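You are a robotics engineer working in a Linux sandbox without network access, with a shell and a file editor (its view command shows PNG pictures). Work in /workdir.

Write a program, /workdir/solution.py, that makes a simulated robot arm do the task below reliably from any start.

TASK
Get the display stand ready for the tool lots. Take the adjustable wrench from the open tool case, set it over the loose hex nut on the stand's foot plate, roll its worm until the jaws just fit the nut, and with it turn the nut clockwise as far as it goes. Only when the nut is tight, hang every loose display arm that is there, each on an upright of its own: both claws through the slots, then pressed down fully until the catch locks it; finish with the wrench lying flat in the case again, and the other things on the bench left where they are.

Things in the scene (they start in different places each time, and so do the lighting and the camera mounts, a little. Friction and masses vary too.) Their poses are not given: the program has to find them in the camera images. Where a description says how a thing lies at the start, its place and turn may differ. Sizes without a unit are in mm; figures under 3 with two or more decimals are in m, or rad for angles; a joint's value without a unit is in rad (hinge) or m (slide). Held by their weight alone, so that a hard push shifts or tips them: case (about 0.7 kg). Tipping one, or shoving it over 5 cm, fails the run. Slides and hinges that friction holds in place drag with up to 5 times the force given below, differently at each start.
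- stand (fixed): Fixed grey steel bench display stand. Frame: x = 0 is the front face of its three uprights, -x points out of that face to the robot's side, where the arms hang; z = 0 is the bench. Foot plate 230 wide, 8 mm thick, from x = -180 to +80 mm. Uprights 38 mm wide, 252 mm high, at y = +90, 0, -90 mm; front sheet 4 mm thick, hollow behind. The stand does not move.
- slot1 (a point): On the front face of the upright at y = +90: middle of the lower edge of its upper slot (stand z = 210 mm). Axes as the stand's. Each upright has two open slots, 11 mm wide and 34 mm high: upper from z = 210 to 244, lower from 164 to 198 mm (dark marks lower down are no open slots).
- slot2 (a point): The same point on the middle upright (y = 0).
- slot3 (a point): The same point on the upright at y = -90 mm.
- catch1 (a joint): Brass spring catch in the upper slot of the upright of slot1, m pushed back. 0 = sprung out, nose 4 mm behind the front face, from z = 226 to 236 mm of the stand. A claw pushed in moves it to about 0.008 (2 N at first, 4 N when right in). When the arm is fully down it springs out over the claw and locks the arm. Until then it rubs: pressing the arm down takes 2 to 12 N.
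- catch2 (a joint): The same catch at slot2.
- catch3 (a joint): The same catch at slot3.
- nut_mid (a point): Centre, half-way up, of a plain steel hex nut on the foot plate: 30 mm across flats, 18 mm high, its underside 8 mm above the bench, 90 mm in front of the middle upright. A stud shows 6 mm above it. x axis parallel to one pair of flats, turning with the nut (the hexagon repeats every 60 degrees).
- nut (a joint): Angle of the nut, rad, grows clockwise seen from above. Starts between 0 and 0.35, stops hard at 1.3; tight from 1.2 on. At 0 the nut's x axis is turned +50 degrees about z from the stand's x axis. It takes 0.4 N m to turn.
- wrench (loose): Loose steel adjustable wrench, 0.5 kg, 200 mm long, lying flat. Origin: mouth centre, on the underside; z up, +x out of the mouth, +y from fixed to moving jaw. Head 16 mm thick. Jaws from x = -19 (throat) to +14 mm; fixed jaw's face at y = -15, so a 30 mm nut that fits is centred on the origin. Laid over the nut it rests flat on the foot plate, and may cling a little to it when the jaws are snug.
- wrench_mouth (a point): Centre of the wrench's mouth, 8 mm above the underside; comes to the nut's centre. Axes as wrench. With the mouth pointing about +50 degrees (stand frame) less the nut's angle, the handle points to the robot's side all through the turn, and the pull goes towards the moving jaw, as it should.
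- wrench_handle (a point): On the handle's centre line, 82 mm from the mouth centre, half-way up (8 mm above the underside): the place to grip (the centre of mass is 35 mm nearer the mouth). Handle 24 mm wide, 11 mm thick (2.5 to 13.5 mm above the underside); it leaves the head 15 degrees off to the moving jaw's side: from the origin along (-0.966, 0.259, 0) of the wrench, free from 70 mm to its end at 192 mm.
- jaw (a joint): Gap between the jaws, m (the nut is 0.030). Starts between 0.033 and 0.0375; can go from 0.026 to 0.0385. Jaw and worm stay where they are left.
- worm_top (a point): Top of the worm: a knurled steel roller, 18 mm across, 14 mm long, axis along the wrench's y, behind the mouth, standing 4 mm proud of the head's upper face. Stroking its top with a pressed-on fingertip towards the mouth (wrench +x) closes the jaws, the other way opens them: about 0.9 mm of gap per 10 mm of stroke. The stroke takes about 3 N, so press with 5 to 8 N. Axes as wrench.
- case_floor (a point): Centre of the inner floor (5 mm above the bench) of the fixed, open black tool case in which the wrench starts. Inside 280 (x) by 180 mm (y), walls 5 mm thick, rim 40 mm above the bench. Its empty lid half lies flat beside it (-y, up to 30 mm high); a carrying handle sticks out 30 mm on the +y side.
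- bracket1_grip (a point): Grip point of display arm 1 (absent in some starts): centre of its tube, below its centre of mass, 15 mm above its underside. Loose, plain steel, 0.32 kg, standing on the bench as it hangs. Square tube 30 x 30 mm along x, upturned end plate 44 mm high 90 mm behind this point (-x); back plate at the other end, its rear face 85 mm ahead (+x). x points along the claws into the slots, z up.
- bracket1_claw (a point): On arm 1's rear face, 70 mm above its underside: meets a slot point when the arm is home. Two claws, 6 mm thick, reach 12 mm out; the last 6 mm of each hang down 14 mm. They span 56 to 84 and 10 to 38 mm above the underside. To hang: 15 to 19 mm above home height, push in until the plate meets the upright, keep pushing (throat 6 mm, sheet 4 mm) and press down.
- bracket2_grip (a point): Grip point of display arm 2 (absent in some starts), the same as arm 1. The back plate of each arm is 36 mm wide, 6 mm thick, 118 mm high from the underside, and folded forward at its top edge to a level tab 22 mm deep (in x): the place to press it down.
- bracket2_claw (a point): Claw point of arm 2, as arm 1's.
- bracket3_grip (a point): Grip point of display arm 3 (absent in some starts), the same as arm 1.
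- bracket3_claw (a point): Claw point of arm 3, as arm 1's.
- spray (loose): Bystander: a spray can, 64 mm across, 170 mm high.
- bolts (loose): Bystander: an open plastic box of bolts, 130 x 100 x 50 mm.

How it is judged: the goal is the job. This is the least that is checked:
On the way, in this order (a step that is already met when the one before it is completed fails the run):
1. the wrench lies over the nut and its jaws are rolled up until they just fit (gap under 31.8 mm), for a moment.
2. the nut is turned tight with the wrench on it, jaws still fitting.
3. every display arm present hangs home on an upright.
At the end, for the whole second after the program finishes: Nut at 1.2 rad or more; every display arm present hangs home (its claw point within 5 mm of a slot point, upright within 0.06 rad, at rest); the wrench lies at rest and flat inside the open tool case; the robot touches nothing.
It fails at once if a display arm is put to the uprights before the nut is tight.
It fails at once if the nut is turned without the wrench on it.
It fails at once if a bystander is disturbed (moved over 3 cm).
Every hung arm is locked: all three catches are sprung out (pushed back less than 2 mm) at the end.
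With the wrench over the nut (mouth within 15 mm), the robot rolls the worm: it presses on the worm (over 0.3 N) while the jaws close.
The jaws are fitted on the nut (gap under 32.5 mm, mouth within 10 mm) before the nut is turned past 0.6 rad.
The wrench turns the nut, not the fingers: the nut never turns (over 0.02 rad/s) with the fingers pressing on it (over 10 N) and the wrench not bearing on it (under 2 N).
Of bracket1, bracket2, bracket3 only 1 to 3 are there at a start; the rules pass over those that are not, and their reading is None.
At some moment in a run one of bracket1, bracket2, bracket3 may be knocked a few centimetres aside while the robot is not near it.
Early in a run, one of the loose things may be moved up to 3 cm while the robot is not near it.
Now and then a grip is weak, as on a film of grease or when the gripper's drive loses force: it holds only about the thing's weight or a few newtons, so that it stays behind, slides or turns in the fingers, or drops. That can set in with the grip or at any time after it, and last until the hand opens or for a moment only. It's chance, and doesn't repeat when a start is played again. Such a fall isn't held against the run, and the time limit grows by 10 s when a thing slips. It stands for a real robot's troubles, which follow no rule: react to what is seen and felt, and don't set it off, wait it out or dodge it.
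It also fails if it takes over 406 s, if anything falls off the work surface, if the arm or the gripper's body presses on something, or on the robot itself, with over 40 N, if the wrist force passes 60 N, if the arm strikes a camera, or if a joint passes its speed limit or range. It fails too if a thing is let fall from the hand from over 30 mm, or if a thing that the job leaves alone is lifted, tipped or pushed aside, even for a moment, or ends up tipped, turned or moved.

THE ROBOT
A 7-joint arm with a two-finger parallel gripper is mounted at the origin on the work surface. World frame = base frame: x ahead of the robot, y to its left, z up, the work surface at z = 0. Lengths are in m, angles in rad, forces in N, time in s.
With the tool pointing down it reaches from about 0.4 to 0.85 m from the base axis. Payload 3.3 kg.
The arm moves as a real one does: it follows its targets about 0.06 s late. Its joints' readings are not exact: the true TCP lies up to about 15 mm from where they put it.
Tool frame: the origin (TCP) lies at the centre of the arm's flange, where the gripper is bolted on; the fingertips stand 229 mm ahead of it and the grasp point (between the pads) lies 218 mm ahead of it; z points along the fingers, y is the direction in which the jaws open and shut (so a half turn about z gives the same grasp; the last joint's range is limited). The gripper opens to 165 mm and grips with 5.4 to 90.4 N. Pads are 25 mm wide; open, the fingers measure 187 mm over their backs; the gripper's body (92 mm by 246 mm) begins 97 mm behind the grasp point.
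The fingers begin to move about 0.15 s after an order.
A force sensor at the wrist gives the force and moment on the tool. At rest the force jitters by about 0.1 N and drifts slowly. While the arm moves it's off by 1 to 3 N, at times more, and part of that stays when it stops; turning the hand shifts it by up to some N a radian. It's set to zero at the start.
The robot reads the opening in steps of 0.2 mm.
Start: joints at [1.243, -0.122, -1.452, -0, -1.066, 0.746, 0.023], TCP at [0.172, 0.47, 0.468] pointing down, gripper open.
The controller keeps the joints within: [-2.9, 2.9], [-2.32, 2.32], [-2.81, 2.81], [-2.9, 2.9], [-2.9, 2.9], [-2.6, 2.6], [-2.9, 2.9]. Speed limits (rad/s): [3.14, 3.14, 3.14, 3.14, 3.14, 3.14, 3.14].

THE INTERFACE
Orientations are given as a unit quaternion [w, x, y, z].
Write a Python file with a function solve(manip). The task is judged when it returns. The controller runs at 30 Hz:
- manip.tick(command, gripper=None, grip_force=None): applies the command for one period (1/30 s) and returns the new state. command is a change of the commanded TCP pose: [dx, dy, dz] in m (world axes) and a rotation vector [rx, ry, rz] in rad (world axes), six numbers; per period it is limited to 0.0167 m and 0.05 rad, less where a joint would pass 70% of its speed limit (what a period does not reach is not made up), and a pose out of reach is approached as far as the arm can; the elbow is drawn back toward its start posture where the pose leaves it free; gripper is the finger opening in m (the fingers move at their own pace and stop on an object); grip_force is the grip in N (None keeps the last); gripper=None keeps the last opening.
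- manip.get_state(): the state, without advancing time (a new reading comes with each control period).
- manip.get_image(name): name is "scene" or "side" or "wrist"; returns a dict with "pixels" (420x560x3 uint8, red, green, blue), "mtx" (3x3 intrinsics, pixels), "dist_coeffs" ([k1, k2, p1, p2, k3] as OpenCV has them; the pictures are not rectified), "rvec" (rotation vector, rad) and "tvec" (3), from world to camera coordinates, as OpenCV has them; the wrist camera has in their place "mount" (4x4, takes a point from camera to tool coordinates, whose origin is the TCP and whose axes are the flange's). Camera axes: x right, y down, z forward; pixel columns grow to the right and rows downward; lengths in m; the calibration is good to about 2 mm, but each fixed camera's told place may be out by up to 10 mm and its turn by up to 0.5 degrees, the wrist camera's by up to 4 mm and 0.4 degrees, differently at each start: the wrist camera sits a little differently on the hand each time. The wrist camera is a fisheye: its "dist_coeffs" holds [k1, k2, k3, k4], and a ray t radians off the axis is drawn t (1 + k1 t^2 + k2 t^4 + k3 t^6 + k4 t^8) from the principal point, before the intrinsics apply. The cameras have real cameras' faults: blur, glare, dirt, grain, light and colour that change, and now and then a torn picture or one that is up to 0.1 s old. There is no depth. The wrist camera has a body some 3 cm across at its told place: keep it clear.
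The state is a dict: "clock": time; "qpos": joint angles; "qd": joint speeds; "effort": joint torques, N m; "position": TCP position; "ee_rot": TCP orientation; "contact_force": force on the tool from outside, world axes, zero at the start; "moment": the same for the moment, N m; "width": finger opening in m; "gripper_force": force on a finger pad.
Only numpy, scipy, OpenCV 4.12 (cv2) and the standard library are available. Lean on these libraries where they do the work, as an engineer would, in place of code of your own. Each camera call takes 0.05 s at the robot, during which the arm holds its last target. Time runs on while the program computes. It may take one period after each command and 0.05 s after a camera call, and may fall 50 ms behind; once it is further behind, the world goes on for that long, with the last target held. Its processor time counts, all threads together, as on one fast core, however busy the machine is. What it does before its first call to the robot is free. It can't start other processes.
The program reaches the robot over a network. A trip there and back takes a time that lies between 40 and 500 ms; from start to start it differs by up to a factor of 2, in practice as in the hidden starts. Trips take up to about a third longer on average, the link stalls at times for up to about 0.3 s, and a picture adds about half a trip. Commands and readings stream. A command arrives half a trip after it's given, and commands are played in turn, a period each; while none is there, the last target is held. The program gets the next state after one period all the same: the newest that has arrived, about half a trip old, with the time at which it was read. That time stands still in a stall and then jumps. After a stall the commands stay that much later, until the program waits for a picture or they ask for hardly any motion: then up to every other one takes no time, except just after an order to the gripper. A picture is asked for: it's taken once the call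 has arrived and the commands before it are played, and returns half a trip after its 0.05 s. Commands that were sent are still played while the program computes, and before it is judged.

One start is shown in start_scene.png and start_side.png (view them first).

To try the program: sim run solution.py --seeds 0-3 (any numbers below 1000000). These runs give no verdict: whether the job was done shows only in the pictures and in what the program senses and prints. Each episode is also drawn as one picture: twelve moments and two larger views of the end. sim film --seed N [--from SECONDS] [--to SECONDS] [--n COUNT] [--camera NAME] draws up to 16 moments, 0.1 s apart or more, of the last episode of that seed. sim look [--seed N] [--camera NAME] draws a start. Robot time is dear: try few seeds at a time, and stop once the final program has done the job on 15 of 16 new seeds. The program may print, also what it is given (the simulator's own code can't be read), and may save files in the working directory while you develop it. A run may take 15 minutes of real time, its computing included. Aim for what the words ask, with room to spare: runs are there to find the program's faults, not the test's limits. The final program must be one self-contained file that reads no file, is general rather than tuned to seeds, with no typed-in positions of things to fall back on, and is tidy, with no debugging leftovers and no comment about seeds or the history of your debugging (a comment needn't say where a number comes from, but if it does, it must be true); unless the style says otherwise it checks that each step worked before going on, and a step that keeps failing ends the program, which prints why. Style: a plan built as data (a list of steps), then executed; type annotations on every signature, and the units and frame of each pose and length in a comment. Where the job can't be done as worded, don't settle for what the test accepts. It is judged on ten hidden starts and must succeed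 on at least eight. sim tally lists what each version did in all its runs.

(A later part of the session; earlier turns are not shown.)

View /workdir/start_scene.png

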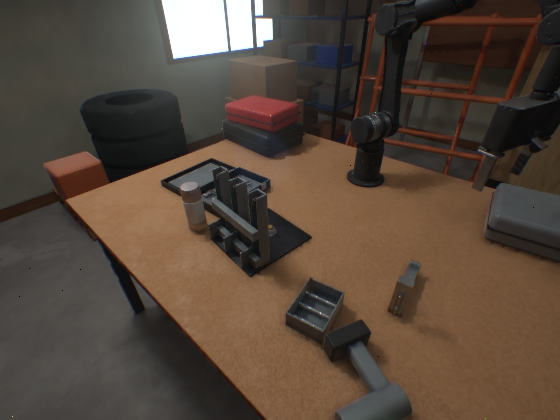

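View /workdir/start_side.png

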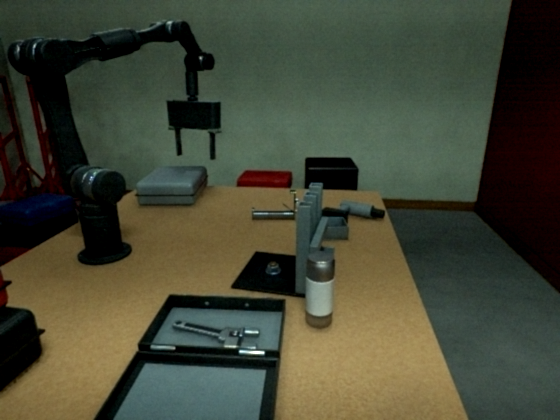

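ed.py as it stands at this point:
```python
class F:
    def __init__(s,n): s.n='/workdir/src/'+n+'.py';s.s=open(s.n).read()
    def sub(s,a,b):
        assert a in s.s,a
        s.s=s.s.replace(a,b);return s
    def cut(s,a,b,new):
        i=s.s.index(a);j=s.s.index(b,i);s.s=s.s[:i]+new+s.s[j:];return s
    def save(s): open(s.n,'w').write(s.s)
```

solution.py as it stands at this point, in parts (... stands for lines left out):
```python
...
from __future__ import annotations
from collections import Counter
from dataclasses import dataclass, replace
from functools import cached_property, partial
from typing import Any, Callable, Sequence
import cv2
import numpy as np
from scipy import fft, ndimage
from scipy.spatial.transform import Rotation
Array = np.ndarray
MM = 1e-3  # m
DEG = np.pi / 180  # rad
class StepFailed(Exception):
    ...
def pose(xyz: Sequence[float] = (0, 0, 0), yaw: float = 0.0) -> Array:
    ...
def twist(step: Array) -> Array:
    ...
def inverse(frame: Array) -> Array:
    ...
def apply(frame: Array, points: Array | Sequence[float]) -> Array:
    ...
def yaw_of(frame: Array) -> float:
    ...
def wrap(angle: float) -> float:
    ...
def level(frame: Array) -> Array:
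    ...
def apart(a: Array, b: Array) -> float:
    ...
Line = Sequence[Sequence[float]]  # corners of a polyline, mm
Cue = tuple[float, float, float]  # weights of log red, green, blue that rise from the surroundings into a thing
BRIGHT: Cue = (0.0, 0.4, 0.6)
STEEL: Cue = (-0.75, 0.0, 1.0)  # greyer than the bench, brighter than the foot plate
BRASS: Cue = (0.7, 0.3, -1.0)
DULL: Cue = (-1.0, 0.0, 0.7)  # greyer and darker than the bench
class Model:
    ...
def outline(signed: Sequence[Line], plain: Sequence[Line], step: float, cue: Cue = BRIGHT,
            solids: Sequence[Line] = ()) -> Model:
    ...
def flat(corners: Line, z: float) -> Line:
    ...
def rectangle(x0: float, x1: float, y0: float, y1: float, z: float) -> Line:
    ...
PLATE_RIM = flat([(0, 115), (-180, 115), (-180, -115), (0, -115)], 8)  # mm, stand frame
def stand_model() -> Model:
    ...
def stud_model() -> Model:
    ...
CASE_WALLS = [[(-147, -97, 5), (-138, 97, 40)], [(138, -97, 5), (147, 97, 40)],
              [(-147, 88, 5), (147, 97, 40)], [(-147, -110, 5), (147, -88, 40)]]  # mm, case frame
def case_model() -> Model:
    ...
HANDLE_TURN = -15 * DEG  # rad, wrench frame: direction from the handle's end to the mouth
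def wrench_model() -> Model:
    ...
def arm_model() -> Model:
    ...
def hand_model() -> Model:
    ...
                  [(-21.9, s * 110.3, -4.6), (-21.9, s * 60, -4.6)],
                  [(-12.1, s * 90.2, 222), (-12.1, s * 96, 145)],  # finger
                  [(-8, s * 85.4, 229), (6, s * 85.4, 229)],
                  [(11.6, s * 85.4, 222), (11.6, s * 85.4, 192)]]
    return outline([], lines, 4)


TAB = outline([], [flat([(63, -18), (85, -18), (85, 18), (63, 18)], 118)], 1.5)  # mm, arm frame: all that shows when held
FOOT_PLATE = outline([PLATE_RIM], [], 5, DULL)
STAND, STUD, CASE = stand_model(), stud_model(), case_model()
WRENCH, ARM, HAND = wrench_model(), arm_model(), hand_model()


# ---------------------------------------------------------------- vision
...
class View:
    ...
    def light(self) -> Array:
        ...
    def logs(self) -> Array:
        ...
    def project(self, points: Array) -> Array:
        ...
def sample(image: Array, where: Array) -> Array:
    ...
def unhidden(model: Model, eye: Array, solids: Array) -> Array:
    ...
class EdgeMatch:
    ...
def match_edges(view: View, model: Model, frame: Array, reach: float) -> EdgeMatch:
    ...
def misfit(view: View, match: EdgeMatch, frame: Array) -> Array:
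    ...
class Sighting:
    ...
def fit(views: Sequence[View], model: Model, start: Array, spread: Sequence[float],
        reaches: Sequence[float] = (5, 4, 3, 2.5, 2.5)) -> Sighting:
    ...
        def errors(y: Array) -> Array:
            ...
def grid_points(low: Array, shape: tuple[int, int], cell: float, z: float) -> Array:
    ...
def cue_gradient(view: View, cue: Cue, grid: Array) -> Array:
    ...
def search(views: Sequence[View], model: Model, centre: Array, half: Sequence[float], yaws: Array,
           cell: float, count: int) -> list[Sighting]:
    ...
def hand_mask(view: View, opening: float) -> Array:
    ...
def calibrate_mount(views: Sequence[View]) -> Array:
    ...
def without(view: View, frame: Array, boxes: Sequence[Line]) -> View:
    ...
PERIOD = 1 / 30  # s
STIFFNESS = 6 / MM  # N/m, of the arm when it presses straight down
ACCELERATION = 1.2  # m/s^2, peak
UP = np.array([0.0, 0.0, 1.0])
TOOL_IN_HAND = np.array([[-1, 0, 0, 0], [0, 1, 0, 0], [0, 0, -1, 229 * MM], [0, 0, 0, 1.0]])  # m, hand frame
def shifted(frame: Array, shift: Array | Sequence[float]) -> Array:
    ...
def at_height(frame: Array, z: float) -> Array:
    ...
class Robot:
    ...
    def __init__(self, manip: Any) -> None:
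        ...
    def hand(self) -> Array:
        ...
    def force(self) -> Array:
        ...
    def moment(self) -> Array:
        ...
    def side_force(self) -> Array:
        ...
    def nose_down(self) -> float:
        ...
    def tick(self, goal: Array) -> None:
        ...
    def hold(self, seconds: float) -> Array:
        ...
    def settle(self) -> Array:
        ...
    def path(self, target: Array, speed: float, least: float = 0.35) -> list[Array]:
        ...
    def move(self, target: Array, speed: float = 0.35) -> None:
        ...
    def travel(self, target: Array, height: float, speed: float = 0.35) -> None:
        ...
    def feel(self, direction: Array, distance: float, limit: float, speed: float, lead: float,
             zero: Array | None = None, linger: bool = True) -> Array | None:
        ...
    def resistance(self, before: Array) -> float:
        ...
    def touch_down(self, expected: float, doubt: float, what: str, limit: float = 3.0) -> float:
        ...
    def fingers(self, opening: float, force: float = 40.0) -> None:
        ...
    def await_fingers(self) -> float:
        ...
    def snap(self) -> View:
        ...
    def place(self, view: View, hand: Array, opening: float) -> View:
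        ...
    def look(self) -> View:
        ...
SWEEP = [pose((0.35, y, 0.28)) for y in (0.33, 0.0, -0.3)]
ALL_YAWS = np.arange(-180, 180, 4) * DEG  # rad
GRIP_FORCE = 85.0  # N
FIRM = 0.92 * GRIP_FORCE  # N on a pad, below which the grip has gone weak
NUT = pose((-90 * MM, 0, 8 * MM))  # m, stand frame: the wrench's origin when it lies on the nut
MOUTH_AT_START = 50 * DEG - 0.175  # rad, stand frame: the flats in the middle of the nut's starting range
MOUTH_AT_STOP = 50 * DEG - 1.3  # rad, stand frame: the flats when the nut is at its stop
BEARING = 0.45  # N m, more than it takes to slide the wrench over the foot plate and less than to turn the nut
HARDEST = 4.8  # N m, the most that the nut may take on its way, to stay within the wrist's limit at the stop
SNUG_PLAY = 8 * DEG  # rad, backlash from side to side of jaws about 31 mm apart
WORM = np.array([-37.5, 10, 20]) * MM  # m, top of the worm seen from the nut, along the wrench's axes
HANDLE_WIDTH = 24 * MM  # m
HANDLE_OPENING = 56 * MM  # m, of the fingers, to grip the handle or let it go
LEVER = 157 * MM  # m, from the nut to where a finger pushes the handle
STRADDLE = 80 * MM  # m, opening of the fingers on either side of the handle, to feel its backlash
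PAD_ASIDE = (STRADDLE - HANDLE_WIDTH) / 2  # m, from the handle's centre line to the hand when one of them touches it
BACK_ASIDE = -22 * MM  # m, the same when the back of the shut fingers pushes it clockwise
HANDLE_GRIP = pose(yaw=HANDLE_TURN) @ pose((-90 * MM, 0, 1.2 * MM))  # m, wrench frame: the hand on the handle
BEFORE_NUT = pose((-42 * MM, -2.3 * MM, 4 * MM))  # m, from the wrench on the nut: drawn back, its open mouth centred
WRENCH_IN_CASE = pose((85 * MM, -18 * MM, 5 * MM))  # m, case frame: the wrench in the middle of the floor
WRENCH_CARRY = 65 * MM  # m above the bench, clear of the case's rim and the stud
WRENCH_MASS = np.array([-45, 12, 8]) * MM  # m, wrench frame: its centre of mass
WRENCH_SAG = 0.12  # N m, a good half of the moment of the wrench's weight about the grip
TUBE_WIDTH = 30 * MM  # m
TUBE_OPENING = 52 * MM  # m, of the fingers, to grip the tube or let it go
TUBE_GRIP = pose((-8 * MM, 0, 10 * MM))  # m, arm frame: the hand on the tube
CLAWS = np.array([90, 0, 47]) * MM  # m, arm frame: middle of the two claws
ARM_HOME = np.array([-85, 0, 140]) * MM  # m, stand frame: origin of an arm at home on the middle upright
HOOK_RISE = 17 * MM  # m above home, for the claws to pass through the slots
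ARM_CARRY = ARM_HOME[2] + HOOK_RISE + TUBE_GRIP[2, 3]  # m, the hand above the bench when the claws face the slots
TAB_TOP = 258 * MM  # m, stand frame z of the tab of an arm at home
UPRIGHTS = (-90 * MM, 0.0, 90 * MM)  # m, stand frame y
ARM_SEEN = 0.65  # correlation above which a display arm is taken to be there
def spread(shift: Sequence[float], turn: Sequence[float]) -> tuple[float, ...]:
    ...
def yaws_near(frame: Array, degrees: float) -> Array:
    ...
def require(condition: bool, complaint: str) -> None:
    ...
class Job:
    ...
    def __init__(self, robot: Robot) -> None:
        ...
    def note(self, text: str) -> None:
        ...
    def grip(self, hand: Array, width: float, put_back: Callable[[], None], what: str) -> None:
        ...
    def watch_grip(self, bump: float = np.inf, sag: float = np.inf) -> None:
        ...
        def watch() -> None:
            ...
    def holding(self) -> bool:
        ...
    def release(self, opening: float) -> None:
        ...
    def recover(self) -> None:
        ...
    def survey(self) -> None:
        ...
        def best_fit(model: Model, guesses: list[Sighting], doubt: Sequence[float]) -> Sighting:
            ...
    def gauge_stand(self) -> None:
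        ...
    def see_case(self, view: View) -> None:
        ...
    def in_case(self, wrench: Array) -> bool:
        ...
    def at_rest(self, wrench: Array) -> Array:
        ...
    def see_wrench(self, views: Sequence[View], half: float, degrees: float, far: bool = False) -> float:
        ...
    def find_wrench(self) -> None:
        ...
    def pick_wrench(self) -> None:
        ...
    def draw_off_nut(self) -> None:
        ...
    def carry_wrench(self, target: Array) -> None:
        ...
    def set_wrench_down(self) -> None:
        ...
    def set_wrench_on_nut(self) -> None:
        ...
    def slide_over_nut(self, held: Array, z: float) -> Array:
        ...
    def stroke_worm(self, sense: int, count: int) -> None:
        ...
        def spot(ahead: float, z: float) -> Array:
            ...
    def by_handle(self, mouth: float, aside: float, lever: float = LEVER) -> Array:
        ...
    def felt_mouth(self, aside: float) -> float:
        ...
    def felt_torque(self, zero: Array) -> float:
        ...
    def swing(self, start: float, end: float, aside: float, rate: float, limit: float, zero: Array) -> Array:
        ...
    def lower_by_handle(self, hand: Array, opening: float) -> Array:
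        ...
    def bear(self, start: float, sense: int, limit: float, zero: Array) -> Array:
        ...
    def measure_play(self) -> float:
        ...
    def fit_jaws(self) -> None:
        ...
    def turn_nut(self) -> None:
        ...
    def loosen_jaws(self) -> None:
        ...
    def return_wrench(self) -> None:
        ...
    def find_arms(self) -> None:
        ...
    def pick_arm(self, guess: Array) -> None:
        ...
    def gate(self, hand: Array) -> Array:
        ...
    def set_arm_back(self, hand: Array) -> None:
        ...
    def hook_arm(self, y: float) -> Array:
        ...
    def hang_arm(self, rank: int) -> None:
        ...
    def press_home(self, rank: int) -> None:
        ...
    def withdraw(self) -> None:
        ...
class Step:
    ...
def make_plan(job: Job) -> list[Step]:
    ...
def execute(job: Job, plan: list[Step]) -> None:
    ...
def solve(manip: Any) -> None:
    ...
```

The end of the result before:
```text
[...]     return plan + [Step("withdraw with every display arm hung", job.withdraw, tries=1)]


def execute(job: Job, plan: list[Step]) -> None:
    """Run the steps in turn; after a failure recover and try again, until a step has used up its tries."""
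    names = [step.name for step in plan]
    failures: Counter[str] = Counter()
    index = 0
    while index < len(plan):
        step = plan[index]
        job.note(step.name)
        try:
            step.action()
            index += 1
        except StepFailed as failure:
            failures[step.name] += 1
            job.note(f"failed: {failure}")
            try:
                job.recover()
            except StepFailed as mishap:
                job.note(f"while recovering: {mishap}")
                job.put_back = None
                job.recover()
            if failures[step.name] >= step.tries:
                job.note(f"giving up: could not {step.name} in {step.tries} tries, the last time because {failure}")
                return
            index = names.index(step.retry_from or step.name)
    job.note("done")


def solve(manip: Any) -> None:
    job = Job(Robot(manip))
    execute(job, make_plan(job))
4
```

```bash
cd /workdir && python3 - <<'E'
from ed import F
F('b_models').sub("1.5)  # mm, arm frame: all that shows when held","1.5)  # mm, arm frame: shows when held").save()
E
cat src/[a-z]_*.py > solution.py; awk 'length>120{print FILENAME":"FNR}' solution.py
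cat > fin.sh <<'E'
#!/bin/bash
cd /workdir; for s in "$@"; do sim run solution.py --seeds $s > d/fin$s.txt 2>&1 & done; wait
for s in "$@"; do grep -v -E "s  (survey|gauge|press display|hang display|withdraw|turn the|fit the)|printed:|^1 run" d/fin$s.txt | cut -c1-170; done
E
chmod +x fin.sh; ./fin.sh 100 101 102 103
```

```text
seed 100: ran (250.49 s, 0.88 s of it while the program computed)
  peaks (forces smoothed over 0.04 s; joint_speed as a share of its limit): {'wrist_N': 26.38, 'joint_speed': 0.38}
      14.7 s  set the wrench on the nut
      24.9 s  failed: it turned in the fingers
      32.4 s  set the wrench on the nut
      82.4 s  backlash 9.2 degrees
     107.6 s  backlash 0.4 degrees
     121.4 s  wrench turned to -29.1 degrees, torque from 1.8 to 3.0 N m
     121.4 s  return the wrench
     161.2 s  the wrench is seen lying in the case
     167.8 s  3 loose display arm(s)
     192.7 s  tab pressed to +0.2 mm of its home height
     219.7 s  tab pressed to +0.2 mm of its home height
     248.1 s  tab pressed to +0.3 mm of its home height
     249.0 s  done
seed 100 drawn, picture: /workdir/pics/film_26_100.png
seed 101: ran (227.14 s, 0.78 s of it while the program computed)
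  peaks (forces smoothed over 0.04 s; joint_speed as a share of its limit): {'wrist_N': 26.7, 'joint_speed': 0.4}
      12.5 s  set the wrench on the nut
      28.8 s  the fixed jaw's tip met the nut
      63.7 s  backlash 15.3 degrees
      89.1 s  backlash 1.2 degrees
     102.6 s  wrench turned to -29.7 degrees, torque from 1.1 to 2.4 N m
     102.6 s  return the wrench
     141.6 s  the wrench is seen lying in the case
     148.0 s  3 loose display arm(s)
     172.6 s  tab pressed to +0.1 mm of its home height
     198.5 s  tab pressed to +0.1 mm of its home height
     224.9 s  tab pressed to +0.1 mm of its home height
     225.7 s  done
seed 101 drawn, picture: /workdir/pics/film_28_101.png
seed 102: ran (160.52 s, 0.84 s of it while the program computed)
  peaks (forces smoothed over 0.04 s; joint_speed as a share of its limit): {'wrist_N': 29.52, 'joint_speed': 0.4}
      13.5 s  set the wrench on the nut
      30.3 s  the fixed jaw's tip met the nut
      32.9 s  the fixed jaw's tip met the nut
      66.6 s  backlash 2.3 degrees
      81.0 s  wrench turned to -28.2 degrees, torque from 1.9 to 3.2 N m
      81.0 s  return the wrench
     121.1 s  the wrench is seen lying in the case
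     127.6 s  1 loose display arm(s)
     152.7 s  tab pressed to +0.2 mm of its home height
     158.0 s  0 loose display arm(s)
     159.0 s  done
seed 102 drawn, picture: /workdir/pics/film_25_102.png
seed 103: ran (192.41 s, 0.85 s of it while the program computed)
  peaks (forces smoothed over 0.04 s; joint_speed as a share of its limit): {'wrist_N': 29.15, 'joint_speed': 0.41}
      13.8 s  set the wrench on the nut
      68.5 s  backlash 23.9 degrees
      98.4 s  backlash 3.4 degrees
     112.8 s  wrench turned to -29.4 degrees, torque from 2.1 to 3.4 N m
     112.8 s  return the wrench
     153.2 s  the wrench is seen lying in the case
     159.9 s  1 loose display arm(s)
     184.8 s  tab pressed to +0.2 mm of its home height
     189.9 s  0 loose display arm(s)
     190.9 s  done
seed 103 drawn, picture: /workdir/pics/film_27_103.png
```

View /workdir/pics/film_26_100.png

```bash
cd /workdir && cat u.py; sim tally | tail -7
```

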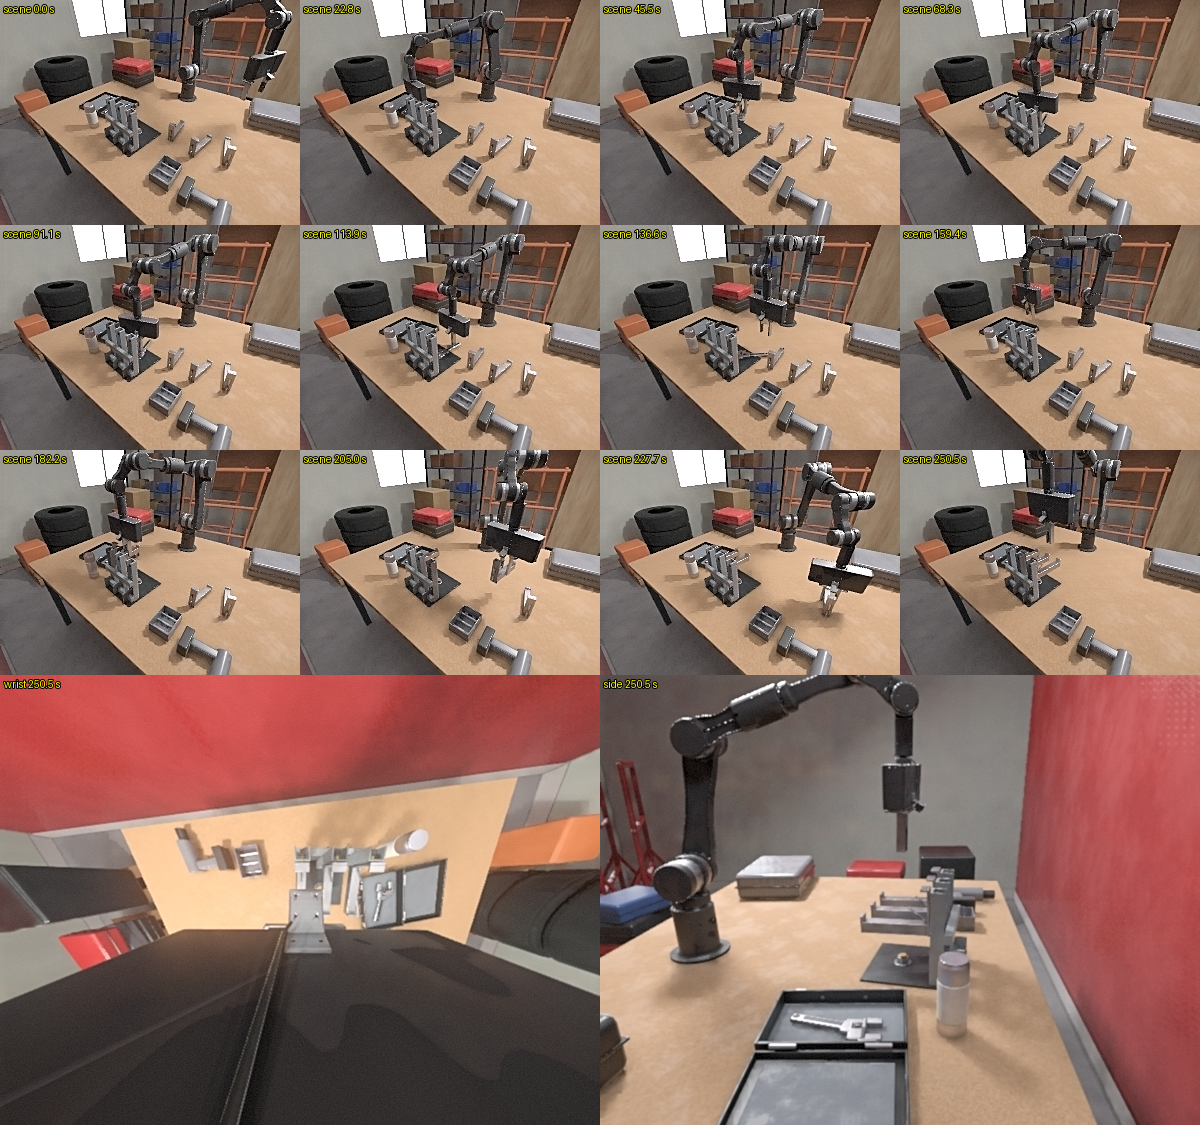

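```text
import cv2,numpy as np,pickle
from scipy.spatial.transform import Rotation as Rot
np.set_printoptions(precision=4,suppress=True,linewidth=160)
def proj(im,s,P):
    if 'mount' in im:
        T=np.eye(4);T[:3,:3]=Rot.from_quat(s['ee_rot'],scalar_first=True).as_matrix();T[:3,3]=s['position'];T=T@im['mount']
        Q=(P-T[:3,3])@T[:3,:3];r=np.hypot(Q[...,0],Q[...,1])+1e-9;t=np.arctan2(r,Q[...,2]);k=im['dist_coeffs']
        d=t*(1+k[0]*t**2+k[1]*t**4)/r;K=im['mtx']
        return np.stack([K[0,0]*Q[...,0]*d+K[0,2],K[1,1]*Q[...,1]*d+K[1,2]],-1)
    return cv2.projectPoints(P.reshape(-1,3),im['rvec'],im['tvec'],im['mtx'],im['dist_coeffs'])[0].reshape(*P.shape[:-1],2)
def ortho(im,s,c,z,hx,hy,res,yaw=0):
    X,Y=np.meshgrid(np.arange(-hx,hx,res),np.arange(hy,-hy,-res));co,si=np.cos(yaw),np.sin(yaw)
    P=np.stack([c[0]+co*X-si*Y,c[1]+si*X+co*Y,0*X+z],-1)
    return cv2.remap(im['pixels'][...,::-1].copy(),proj(im,s,P).astype('f'),None,cv2.INTER_CUBIC)
def tile(o,n):
    o=o+[o[0]*0]*(-len(o)%n);return np.vstack([np.hstack(o[i:i+n]) for i in range(0,len(o),n)])
def lab(c,t): cv2.putText(c,str(t),(5,18),0,.6,(0,255,0),2);return c
import subprocess
def film(seed,t,cam='wrist'):
    o=subprocess.run(f'sim film --seed {seed} --from {t} --to {t+.05} --n 1 --camera {cam}',shell=True,capture_output=True,text=True).stdout
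    return cv2.imread(o.split()[-1])[:450,:600]
def filmortho(img,mount,s,c,z,hx,hy,res,yaw=0,f=142.9):
    X,Y=np.meshgrid(np.arange(-hx,hx,res),np.arange(hy,-hy,-res));co,si=np.cos(yaw),np.sin(yaw)
    P=np.stack([c[0]+co*X-si*Y,c[1]+si*X+co*Y,0*X+z],-1)
    T=np.eye(4);T[:3,:3]=Rot.from_quat(s['ee_rot'],scalar_first=True).as_matrix();T[:3,3]=s['position'];T=T@mount
    Q=(P-T[:3,3])@T[:3,:3]
    return cv2.remap(img,(Q[...,:2]/Q[...,2:]*f+[299.5,224.5]).astype('f'),None,cv2.INTER_CUBIC)
version 14, dev2.py: 1 runs, on seeds 2; peak wrist force 28 N, highest fall 80 mm, largest shift of a thing to be left alone 0 mm
version 15, dev6.py: 1 runs, on seeds 6; peak wrist force 41 N, highest fall 1 mm, largest shift of a thing to be left alone 0 mm
version 16, dev23.py: 1 runs, on seeds 23; peak wrist force 33 N, highest fall 0 mm, largest shift of a thing to be left alone 0 mm
version 17, dev20.py: 1 runs, on seeds 20; peak wrist force 26 N, highest fall 0 mm, largest shift of a thing to be left alone 0 mm
version 18, dev21.py: 1 runs, on seeds 21; peak wrist force 61 N, highest fall 0 mm, largest shift of a thing to be left alone 0 mm
version 19, dev22.py: 1 runs, on seeds 22; peak wrist force 28 N, highest fall 0 mm, largest shift of a thing to be left alone 0 mm
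version 20, solution.py as it stands: 4 runs, on seeds 100-103; peak wrist force 30 N, highest fall 0 mm, largest shift of a thing to be left alone 0 mm
```

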